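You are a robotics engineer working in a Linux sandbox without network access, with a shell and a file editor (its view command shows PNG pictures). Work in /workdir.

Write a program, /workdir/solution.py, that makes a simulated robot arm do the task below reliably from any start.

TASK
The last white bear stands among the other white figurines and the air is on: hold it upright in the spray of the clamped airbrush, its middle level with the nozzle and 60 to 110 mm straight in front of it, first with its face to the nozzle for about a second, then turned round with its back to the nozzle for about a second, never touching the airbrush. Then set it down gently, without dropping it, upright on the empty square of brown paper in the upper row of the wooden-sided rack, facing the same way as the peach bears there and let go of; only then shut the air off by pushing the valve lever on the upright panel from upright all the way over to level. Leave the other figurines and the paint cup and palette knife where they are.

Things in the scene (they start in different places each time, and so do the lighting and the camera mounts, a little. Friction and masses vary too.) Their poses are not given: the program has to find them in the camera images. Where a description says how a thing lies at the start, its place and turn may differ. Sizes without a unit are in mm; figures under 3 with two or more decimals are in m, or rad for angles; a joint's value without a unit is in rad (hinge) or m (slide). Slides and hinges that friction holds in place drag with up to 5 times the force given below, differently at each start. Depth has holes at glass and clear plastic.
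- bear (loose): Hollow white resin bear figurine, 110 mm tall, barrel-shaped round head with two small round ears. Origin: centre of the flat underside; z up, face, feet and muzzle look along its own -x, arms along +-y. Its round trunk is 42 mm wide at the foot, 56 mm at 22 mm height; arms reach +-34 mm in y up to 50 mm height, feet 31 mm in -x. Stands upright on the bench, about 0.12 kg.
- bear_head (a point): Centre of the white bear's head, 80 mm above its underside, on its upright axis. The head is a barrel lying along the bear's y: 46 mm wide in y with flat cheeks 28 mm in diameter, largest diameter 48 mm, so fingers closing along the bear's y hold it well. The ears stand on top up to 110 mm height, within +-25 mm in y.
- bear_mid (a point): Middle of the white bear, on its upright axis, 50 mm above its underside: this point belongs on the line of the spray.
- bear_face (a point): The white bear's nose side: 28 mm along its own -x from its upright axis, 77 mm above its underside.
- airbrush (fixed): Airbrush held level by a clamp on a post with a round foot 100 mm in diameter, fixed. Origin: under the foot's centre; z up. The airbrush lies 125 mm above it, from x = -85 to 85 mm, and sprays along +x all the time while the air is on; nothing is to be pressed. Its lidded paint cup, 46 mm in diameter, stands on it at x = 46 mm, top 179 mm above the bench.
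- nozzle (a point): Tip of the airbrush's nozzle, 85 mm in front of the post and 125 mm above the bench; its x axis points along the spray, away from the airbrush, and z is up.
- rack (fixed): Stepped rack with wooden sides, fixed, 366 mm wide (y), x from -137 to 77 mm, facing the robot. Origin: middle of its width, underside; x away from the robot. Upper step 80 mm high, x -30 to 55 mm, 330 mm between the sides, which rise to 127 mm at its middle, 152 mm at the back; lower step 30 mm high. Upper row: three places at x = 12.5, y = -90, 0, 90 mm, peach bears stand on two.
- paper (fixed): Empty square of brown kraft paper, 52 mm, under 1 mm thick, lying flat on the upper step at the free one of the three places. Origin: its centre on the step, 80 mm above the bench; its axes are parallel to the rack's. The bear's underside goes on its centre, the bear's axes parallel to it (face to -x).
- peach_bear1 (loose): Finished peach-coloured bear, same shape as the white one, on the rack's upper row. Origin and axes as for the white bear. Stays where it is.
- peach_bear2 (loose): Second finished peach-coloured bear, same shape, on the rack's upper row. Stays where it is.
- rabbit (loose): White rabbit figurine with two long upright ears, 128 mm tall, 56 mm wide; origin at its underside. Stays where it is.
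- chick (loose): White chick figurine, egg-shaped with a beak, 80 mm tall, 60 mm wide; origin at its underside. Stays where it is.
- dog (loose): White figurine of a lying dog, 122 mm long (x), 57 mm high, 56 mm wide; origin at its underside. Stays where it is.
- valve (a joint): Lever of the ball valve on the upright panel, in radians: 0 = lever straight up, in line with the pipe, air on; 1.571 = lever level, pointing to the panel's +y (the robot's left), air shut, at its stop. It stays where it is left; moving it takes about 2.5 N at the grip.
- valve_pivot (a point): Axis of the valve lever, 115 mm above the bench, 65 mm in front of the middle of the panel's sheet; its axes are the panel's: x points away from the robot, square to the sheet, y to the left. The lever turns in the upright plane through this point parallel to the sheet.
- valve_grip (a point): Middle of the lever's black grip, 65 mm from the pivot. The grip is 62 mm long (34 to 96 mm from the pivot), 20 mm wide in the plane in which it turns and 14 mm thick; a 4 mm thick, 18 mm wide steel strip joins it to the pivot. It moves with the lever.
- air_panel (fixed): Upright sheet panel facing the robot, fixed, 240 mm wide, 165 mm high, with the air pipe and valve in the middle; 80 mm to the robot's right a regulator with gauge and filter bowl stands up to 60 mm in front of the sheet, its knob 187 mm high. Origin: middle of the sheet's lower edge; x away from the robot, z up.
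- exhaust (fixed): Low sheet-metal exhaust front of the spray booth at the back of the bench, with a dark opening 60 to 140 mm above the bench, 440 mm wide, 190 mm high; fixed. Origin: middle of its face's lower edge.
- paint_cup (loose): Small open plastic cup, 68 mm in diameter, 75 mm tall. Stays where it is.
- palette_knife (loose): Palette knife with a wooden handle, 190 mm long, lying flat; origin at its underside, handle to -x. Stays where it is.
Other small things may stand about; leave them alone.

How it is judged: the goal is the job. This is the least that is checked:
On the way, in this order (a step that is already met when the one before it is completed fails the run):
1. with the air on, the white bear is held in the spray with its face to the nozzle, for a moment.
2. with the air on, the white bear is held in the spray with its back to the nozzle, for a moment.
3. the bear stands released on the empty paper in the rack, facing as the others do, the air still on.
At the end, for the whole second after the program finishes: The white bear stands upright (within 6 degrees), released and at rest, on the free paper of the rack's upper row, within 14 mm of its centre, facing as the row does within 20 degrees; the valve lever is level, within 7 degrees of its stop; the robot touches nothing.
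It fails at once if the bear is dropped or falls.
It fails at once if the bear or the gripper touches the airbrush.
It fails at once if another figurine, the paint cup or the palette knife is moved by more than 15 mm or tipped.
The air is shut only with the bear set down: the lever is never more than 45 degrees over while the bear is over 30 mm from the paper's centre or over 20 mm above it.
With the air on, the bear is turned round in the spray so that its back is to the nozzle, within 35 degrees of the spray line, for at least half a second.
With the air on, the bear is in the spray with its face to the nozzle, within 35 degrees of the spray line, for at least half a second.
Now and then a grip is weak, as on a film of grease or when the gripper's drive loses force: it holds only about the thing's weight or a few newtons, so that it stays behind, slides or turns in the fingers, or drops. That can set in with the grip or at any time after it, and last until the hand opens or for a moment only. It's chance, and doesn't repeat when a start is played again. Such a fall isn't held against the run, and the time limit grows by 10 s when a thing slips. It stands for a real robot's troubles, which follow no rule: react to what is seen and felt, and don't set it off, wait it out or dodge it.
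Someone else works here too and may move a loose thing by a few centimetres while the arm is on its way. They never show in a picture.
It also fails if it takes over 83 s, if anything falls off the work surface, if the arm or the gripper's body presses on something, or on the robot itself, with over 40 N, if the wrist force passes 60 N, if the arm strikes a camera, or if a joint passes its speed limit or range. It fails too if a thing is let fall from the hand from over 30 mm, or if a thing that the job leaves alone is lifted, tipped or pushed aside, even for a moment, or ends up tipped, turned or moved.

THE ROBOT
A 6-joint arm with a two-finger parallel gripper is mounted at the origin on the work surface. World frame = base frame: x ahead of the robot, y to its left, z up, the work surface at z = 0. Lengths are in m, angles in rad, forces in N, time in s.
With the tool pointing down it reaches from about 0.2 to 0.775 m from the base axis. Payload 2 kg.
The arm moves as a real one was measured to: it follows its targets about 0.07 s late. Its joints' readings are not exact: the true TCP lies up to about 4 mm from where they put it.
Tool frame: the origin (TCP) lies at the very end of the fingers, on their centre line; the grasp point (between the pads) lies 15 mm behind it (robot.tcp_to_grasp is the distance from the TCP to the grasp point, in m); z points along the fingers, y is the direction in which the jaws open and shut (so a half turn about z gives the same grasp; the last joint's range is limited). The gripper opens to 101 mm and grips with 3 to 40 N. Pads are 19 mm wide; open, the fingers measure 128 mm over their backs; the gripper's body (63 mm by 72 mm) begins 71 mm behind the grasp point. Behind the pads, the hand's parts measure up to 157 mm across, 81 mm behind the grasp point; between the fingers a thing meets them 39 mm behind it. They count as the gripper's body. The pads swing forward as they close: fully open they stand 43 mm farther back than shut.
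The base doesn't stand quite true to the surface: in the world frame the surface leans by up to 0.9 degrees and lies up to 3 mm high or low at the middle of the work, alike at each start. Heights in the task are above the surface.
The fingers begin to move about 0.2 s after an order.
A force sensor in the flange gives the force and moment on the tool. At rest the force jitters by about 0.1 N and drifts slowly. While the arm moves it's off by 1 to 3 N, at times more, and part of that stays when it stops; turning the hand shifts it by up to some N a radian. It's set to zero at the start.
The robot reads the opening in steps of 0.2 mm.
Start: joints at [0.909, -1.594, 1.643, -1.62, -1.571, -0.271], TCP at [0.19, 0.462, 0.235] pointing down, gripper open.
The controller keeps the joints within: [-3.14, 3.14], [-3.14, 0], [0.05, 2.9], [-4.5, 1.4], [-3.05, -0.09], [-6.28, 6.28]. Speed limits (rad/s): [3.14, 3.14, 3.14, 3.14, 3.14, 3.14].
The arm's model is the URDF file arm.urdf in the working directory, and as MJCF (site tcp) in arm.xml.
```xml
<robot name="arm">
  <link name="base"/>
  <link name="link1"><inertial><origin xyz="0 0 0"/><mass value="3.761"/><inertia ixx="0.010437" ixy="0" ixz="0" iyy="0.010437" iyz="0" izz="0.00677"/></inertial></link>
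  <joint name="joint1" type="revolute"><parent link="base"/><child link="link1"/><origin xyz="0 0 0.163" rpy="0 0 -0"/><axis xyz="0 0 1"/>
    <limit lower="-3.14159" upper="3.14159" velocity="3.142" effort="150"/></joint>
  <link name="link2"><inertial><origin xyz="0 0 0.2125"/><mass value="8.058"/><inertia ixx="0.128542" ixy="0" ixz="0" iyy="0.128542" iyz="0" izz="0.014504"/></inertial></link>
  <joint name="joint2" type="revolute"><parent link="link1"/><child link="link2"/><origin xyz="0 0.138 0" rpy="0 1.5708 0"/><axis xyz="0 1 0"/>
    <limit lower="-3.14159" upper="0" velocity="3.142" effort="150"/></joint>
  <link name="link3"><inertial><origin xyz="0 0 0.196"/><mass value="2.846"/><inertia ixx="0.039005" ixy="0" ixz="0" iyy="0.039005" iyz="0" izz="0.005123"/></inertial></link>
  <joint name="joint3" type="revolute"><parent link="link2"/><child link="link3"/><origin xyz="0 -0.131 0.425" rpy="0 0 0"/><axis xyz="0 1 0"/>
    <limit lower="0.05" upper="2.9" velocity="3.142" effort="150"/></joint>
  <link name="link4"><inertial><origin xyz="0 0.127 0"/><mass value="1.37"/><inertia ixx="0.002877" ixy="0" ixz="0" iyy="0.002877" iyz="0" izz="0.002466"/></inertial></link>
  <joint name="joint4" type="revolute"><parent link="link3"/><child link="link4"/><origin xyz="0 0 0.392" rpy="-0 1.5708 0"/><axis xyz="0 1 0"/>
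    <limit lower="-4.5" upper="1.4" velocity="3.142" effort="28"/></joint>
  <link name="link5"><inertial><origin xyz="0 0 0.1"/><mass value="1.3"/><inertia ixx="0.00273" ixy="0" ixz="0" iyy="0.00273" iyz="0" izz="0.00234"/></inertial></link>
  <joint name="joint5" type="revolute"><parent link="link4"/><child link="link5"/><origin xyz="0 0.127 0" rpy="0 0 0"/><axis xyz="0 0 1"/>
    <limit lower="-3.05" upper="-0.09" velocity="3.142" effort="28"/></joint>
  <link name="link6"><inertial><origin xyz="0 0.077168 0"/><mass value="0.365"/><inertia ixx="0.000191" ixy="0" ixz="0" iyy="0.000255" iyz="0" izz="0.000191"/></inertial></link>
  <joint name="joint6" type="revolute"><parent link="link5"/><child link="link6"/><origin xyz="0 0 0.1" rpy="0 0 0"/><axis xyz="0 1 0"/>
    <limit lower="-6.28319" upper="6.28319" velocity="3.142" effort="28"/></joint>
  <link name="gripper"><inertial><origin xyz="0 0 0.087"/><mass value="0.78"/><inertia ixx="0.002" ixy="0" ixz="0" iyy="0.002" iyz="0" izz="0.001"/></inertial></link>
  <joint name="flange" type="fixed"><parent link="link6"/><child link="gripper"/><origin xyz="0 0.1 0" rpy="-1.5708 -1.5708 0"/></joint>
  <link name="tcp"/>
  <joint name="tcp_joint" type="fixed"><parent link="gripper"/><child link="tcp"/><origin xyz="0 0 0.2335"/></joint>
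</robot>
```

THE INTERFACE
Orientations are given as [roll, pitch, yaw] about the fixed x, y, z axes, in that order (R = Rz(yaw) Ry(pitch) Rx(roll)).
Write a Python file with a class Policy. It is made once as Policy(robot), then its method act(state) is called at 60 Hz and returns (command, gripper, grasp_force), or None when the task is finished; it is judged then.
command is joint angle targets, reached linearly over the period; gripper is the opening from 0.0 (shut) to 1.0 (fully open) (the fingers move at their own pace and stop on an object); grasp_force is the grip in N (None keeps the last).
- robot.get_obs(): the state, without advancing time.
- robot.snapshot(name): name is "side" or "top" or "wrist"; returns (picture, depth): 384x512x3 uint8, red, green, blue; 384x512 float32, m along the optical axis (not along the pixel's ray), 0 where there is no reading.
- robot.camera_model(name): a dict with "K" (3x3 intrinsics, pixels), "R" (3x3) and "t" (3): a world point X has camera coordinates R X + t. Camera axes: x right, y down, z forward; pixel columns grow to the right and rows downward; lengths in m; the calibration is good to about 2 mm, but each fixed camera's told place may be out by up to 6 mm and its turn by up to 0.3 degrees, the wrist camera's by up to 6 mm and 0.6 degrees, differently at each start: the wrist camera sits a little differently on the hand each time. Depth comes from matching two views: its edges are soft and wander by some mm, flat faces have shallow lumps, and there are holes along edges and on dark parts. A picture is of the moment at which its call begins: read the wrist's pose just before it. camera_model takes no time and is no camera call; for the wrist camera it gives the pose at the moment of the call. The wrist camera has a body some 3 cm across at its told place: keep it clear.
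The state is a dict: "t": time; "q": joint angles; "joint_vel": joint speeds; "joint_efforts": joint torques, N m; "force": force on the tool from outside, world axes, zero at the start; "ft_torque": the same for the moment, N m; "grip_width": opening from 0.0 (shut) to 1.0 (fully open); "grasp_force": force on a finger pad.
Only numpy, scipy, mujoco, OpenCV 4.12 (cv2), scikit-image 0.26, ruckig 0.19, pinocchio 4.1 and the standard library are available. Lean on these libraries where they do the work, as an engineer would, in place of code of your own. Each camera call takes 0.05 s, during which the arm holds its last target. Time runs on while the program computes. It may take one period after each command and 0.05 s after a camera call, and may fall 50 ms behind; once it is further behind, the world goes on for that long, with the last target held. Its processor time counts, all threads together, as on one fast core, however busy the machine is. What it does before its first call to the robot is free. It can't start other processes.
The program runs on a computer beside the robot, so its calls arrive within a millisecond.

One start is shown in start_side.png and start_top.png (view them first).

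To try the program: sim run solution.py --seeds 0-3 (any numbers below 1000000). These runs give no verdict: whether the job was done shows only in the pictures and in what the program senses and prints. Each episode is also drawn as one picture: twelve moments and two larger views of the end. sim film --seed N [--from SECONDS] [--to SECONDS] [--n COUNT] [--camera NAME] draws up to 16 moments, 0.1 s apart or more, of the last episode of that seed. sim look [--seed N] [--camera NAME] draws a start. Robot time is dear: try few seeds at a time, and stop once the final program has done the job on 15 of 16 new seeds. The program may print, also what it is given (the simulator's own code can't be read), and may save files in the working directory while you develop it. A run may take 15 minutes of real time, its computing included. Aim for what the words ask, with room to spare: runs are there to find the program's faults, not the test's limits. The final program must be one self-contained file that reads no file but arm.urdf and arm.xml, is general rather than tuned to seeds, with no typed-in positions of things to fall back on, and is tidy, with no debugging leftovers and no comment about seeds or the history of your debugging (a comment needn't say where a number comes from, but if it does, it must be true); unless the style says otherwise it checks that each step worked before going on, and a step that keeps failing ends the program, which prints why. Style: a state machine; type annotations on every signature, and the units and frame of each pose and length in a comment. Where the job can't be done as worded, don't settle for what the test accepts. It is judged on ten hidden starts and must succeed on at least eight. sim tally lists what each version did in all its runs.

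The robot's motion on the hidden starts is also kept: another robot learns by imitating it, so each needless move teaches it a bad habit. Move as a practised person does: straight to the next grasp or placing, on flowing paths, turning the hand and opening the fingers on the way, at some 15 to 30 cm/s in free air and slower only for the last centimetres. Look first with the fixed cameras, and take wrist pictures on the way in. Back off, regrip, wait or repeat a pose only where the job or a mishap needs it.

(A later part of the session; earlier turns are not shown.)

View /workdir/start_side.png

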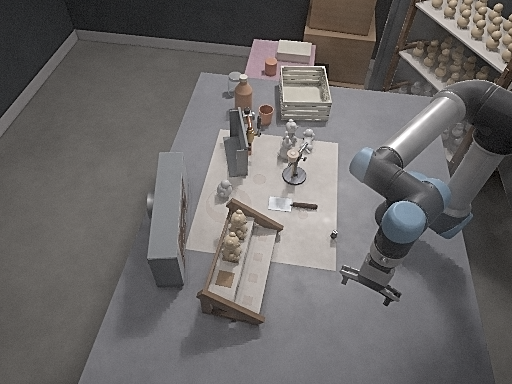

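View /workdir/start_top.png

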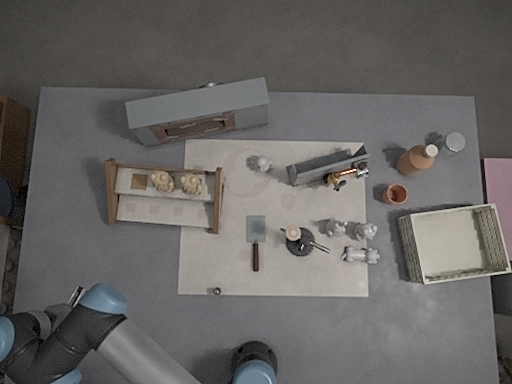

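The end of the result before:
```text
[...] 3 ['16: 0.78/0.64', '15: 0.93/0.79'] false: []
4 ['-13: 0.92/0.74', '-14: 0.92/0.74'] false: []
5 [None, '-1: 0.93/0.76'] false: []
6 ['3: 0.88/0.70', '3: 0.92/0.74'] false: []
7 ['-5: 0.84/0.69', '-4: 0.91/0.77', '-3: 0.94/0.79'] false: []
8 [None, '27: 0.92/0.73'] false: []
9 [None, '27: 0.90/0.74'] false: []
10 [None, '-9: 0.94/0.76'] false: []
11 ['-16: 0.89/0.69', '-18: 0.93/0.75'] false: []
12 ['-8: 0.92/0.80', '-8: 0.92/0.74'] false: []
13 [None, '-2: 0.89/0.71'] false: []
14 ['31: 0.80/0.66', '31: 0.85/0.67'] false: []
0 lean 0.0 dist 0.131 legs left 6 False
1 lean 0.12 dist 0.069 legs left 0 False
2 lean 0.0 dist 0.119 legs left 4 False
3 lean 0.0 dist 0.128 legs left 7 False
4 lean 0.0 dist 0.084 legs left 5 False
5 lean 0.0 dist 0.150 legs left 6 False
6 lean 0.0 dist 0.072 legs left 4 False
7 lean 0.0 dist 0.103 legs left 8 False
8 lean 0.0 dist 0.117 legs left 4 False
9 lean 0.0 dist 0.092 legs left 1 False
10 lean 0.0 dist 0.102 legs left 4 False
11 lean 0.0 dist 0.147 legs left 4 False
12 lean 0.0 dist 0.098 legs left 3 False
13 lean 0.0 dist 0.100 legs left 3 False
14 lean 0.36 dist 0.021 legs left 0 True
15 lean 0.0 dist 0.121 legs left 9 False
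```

```bash
cd /workdir; awk 'length>120{print FNR": "length}' solution.py; sim run solution.py --seeds 100-107 | tee dev/final1.log
```

```text
seed 100: ran (21.98 s, 0.23 s of it while the program computed)
  peaks (forces smoothed over 0.04 s; joint_speed as a share of its limit): {'wrist_N': 16.33, 'joint_speed': 0.54}
  printed:
    Done: the bear is sprayed and racked, and the air is off.
seed 101: ran (21.21 s, 0.17 s of it while the program computed)
  peaks (forces smoothed over 0.04 s; joint_speed as a share of its limit): {'wrist_N': 16.11, 'joint_speed': 0.54}
  printed:
    Done: the bear is sprayed and racked, and the air is off.
seed 102: ran (23.72 s, 0.21 s of it while the program computed)
  peaks (forces smoothed over 0.04 s; joint_speed as a share of its limit): {'wrist_N': 17.33, 'joint_speed': 0.54}; upsets: ['bear was moved 26 mm at 3.1 s']
  printed:
    4.3 s: the bear is not below the hand.
    Done: the bear is sprayed and racked, and the air is off.
seed 103: ran (25.14 s, 0.11 s of it while the program computed)
  peaks (forces smoothed over 0.04 s; joint_speed as a share of its limit): {'wrist_N': 19.92, 'joint_speed': 0.59}; upsets: ['bear was moved 18 mm at 3.2 s']
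  printed:
    9.4 s: the grip is weak.
    Done: the bear is sprayed and racked, and the air is off.
seed 104: ran (27.14 s, 0.12 s of it while the program computed)
  peaks (forces smoothed over 0.04 s; joint_speed as a share of its limit): {'wrist_N': 15.69, 'joint_speed': 0.54}
  printed:
    11.3 s: the grip is weak.
    Done: the bear is sprayed and racked, and the air is off.
seed 105: ran (21.48 s, 0.13 s of it while the program computed)
  peaks (forces smoothed over 0.04 s; joint_speed as a share of its limit): {'wrist_N': 15.03, 'joint_speed': 0.56}; upsets: ['bear was moved 29 mm at 3.3 s']
  printed:
    3.7 s: the bear is no longer where it was.
    Done: the bear is sprayed and racked, and the air is off.
seed 106: ran (20.55 s, 0.1 s of it while the program computed)
  peaks (forces smoothed over 0.04 s; joint_speed as a share of its limit): {'wrist_N': 12.43, 'joint_speed': 0.54}
  printed:
    Done: the bear is sprayed and racked, and the air is off.
seed 107: ran (19.77 s, 0.12 s of it while the program computed)
  peaks (forces smoothed over 0.04 s; joint_speed as a share of its limit): {'wrist_N': 13.48, 'joint_speed': 0.55}
  printed:
    Done: the bear is sprayed and racked, and the air is off.
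seed 100 drawn, picture: /workdir/pics/film_59_100.png
seed 101 drawn, picture: /workdir/pics/film_59_101.png
seed 102 drawn, picture: /workdir/pics/film_59_102.png
seed 103 drawn, picture: /workdir/pics/film_59_103.png
seed 104 drawn, picture: /workdir/pics/film_59_104.png
seed 105 drawn, picture: /workdir/pics/film_59_105.png
seed 106 drawn, picture: /workdir/pics/film_59_106.png
seed 107 drawn, picture: /workdir/pics/film_59_107.png
8 run
```

```bash
cd /workdir; cat dev/final1.log; python -c "
import cv2,numpy as np
ims=[cv2.imread(f'pics/film_59_{s}.png')[675:] for s in range(100,108)]
for k in range(2):
    cv2.imwrite(f'pics/cs{k}.png',np.vstack(ims[4*k:4*k+4]))
"
```

View /workdir/pics/cs0.png

View /workdir/pics/cs1.png

```text
seed 100: ran (21.98 s, 0.23 s of it while the program computed)
  peaks (forces smoothed over 0.04 s; joint_speed as a share of its limit): {'wrist_N': 16.33, 'joint_speed': 0.54}
  printed:
    Done: the bear is sprayed and racked, and the air is off.
seed 101: ran (21.21 s, 0.17 s of it while the program computed)
  peaks (forces smoothed over 0.04 s; joint_speed as a share of its limit): {'wrist_N': 16.11, 'joint_speed': 0.54}
  printed:
    Done: the bear is sprayed and racked, and the air is off.
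seed 102: ran (23.72 s, 0.21 s of it while the program computed)
  peaks (forces smoothed over 0.04 s; joint_speed as a share of its limit): {'wrist_N': 17.33, 'joint_speed': 0.54}; upsets: ['bear was moved 26 mm at 3.1 s']
  printed:
    4.3 s: the bear is not below the hand.
    Done: the bear is sprayed and racked, and the air is off.
seed 103: ran (25.14 s, 0.11 s of it while the program computed)
  peaks (forces smoothed over 0.04 s; joint_speed as a share of its limit): {'wrist_N': 19.92, 'joint_speed': 0.59}; upsets: ['bear was moved 18 mm at 3.2 s']
  printed:
    9.4 s: the grip is weak.
    Done: the bear is sprayed and racked, and the air is off.
seed 104: ran (27.14 s, 0.12 s of it while the program computed)
  peaks (forces smoothed over 0.04 s; joint_speed as a share of its limit): {'wrist_N': 15.69, 'joint_speed': 0.54}
  printed:
    11.3 s: the grip is weak.
    Done: the bear is sprayed and racked, and the air is off.
seed 105: ran (21.48 s, 0.13 s of it while the program computed)
  peaks (forces smoothed over 0.04 s; joint_speed as a share of its limit): {'wrist_N': 15.03, 'joint_speed': 0.56}; upsets: ['bear was moved 29 mm at 3.3 s']
  printed:
    3.7 s: the bear is no longer where it was.
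    Done: the bear is sprayed and racked, and the air is off.
seed 106: ran (20.55 s, 0.1 s of it while the program computed)
  peaks (forces smoothed over 0.04 s; joint_speed as a share of its limit): {'wrist_N': 12.43, 'joint_speed': 0.54}
  printed:
    Done: the bear is sprayed and racked, and the air is off.
seed 107: ran (19.77 s, 0.12 s of it while the program computed)
  peaks (forces smoothed over 0.04 s; joint_speed as a share of its limit): {'wrist_N': 13.48, 'joint_speed': 0.55}
  printed:
    Done: the bear is sprayed and racked, and the air is off.
seed 100 drawn, picture: /workdir/pics/film_59_100.png
seed 101 drawn, picture: /workdir/pics/film_59_101.png
seed 102 drawn, picture: /workdir/pics/film_59_102.png
seed 103 drawn, picture: /workdir/pics/film_59_103.png
seed 104 drawn, picture: /workdir/pics/film_59_104.png
seed 105 drawn, picture: /workdir/pics/film_59_105.png
seed 106 drawn, picture: /workdir/pics/film_59_106.png
seed 107 drawn, picture: /workdir/pics/film_59_107.png
8 run
```

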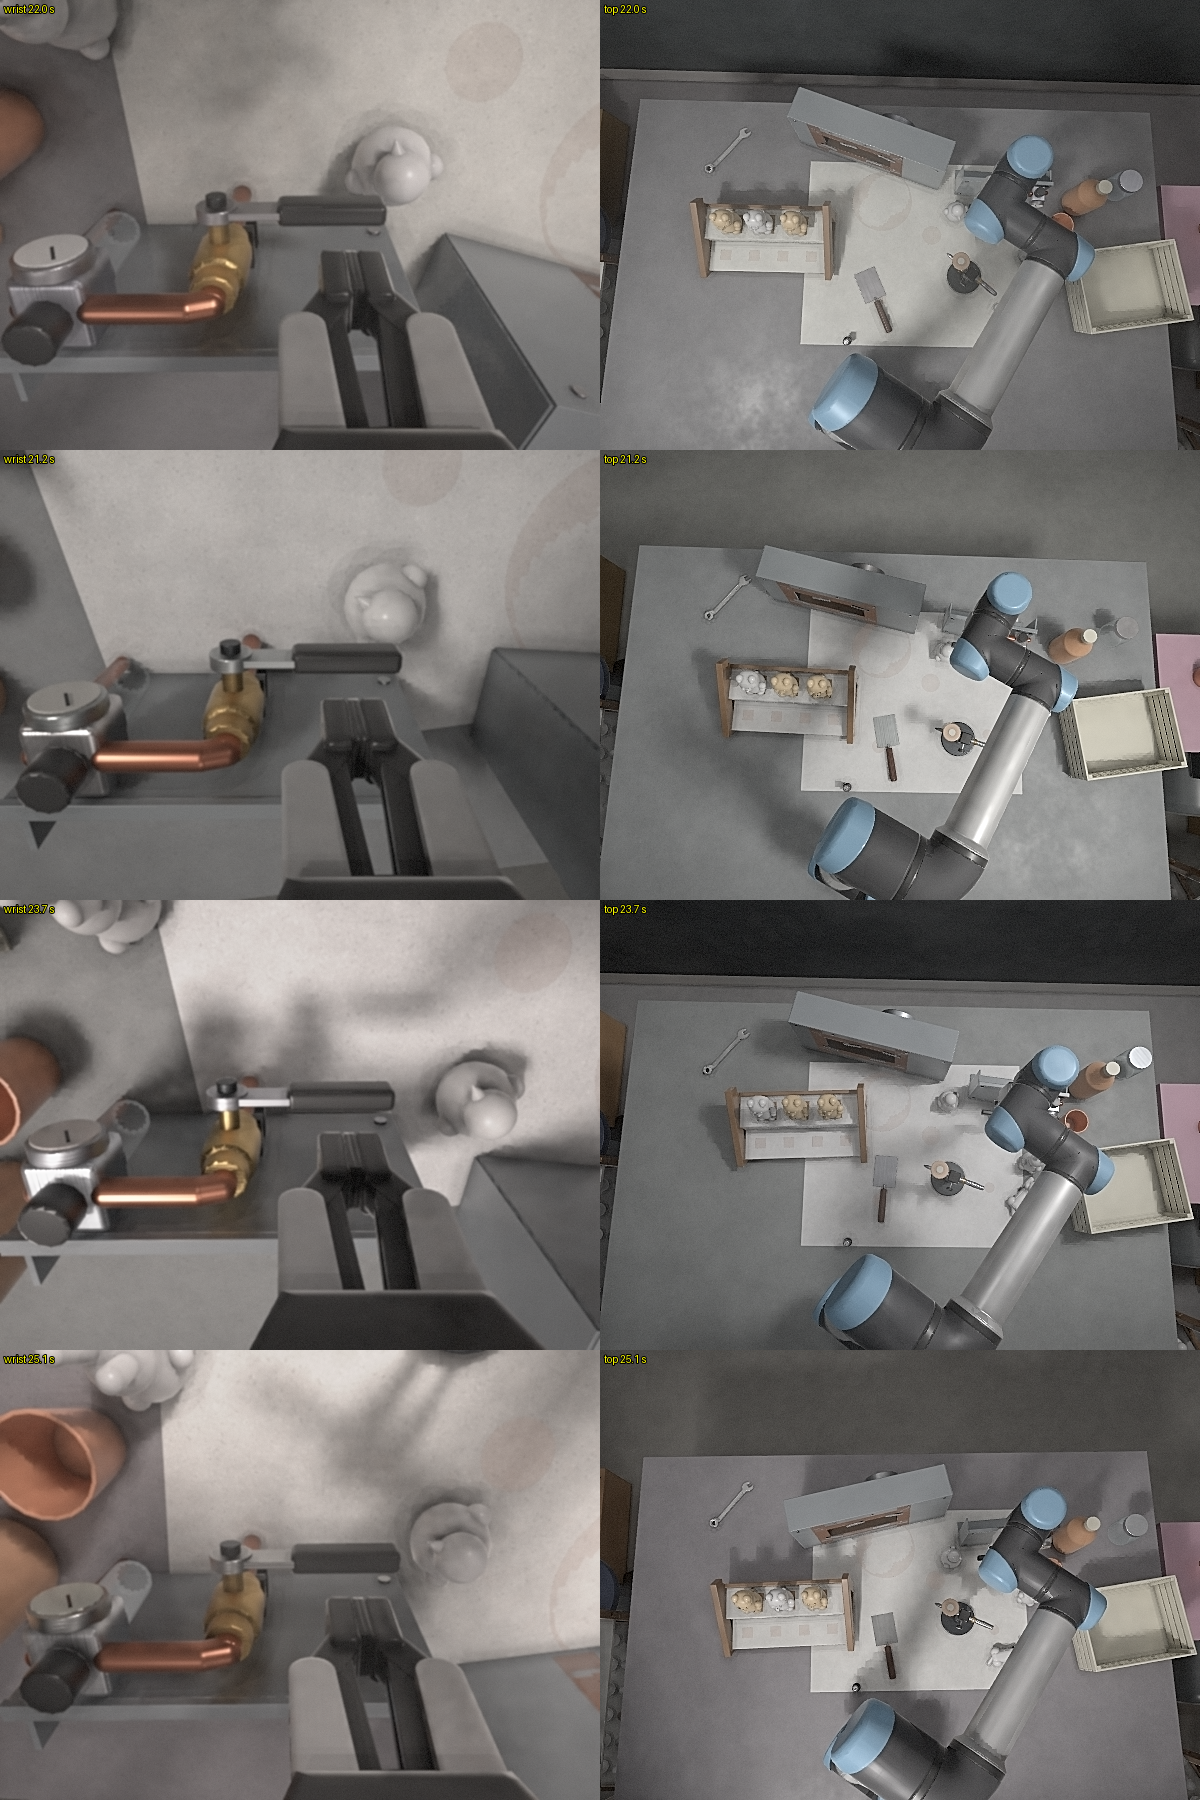

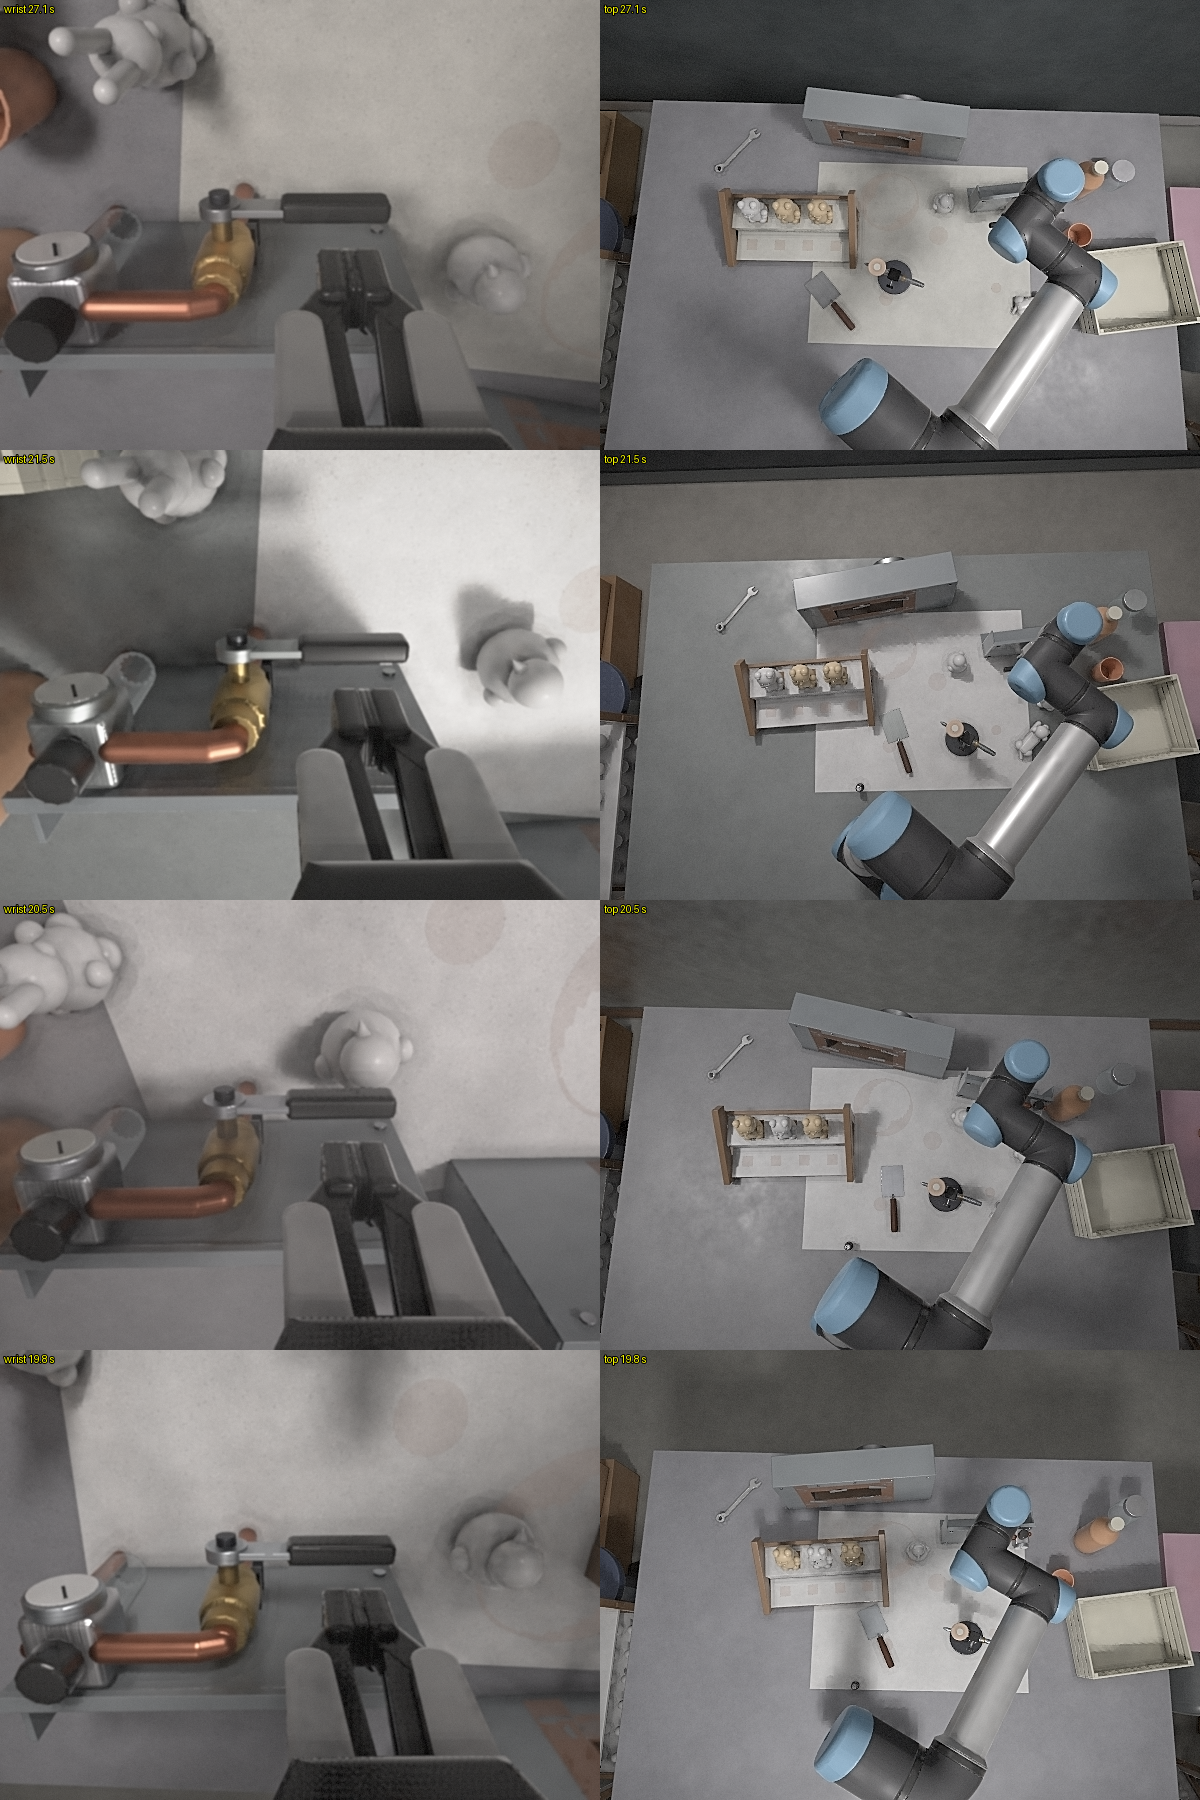

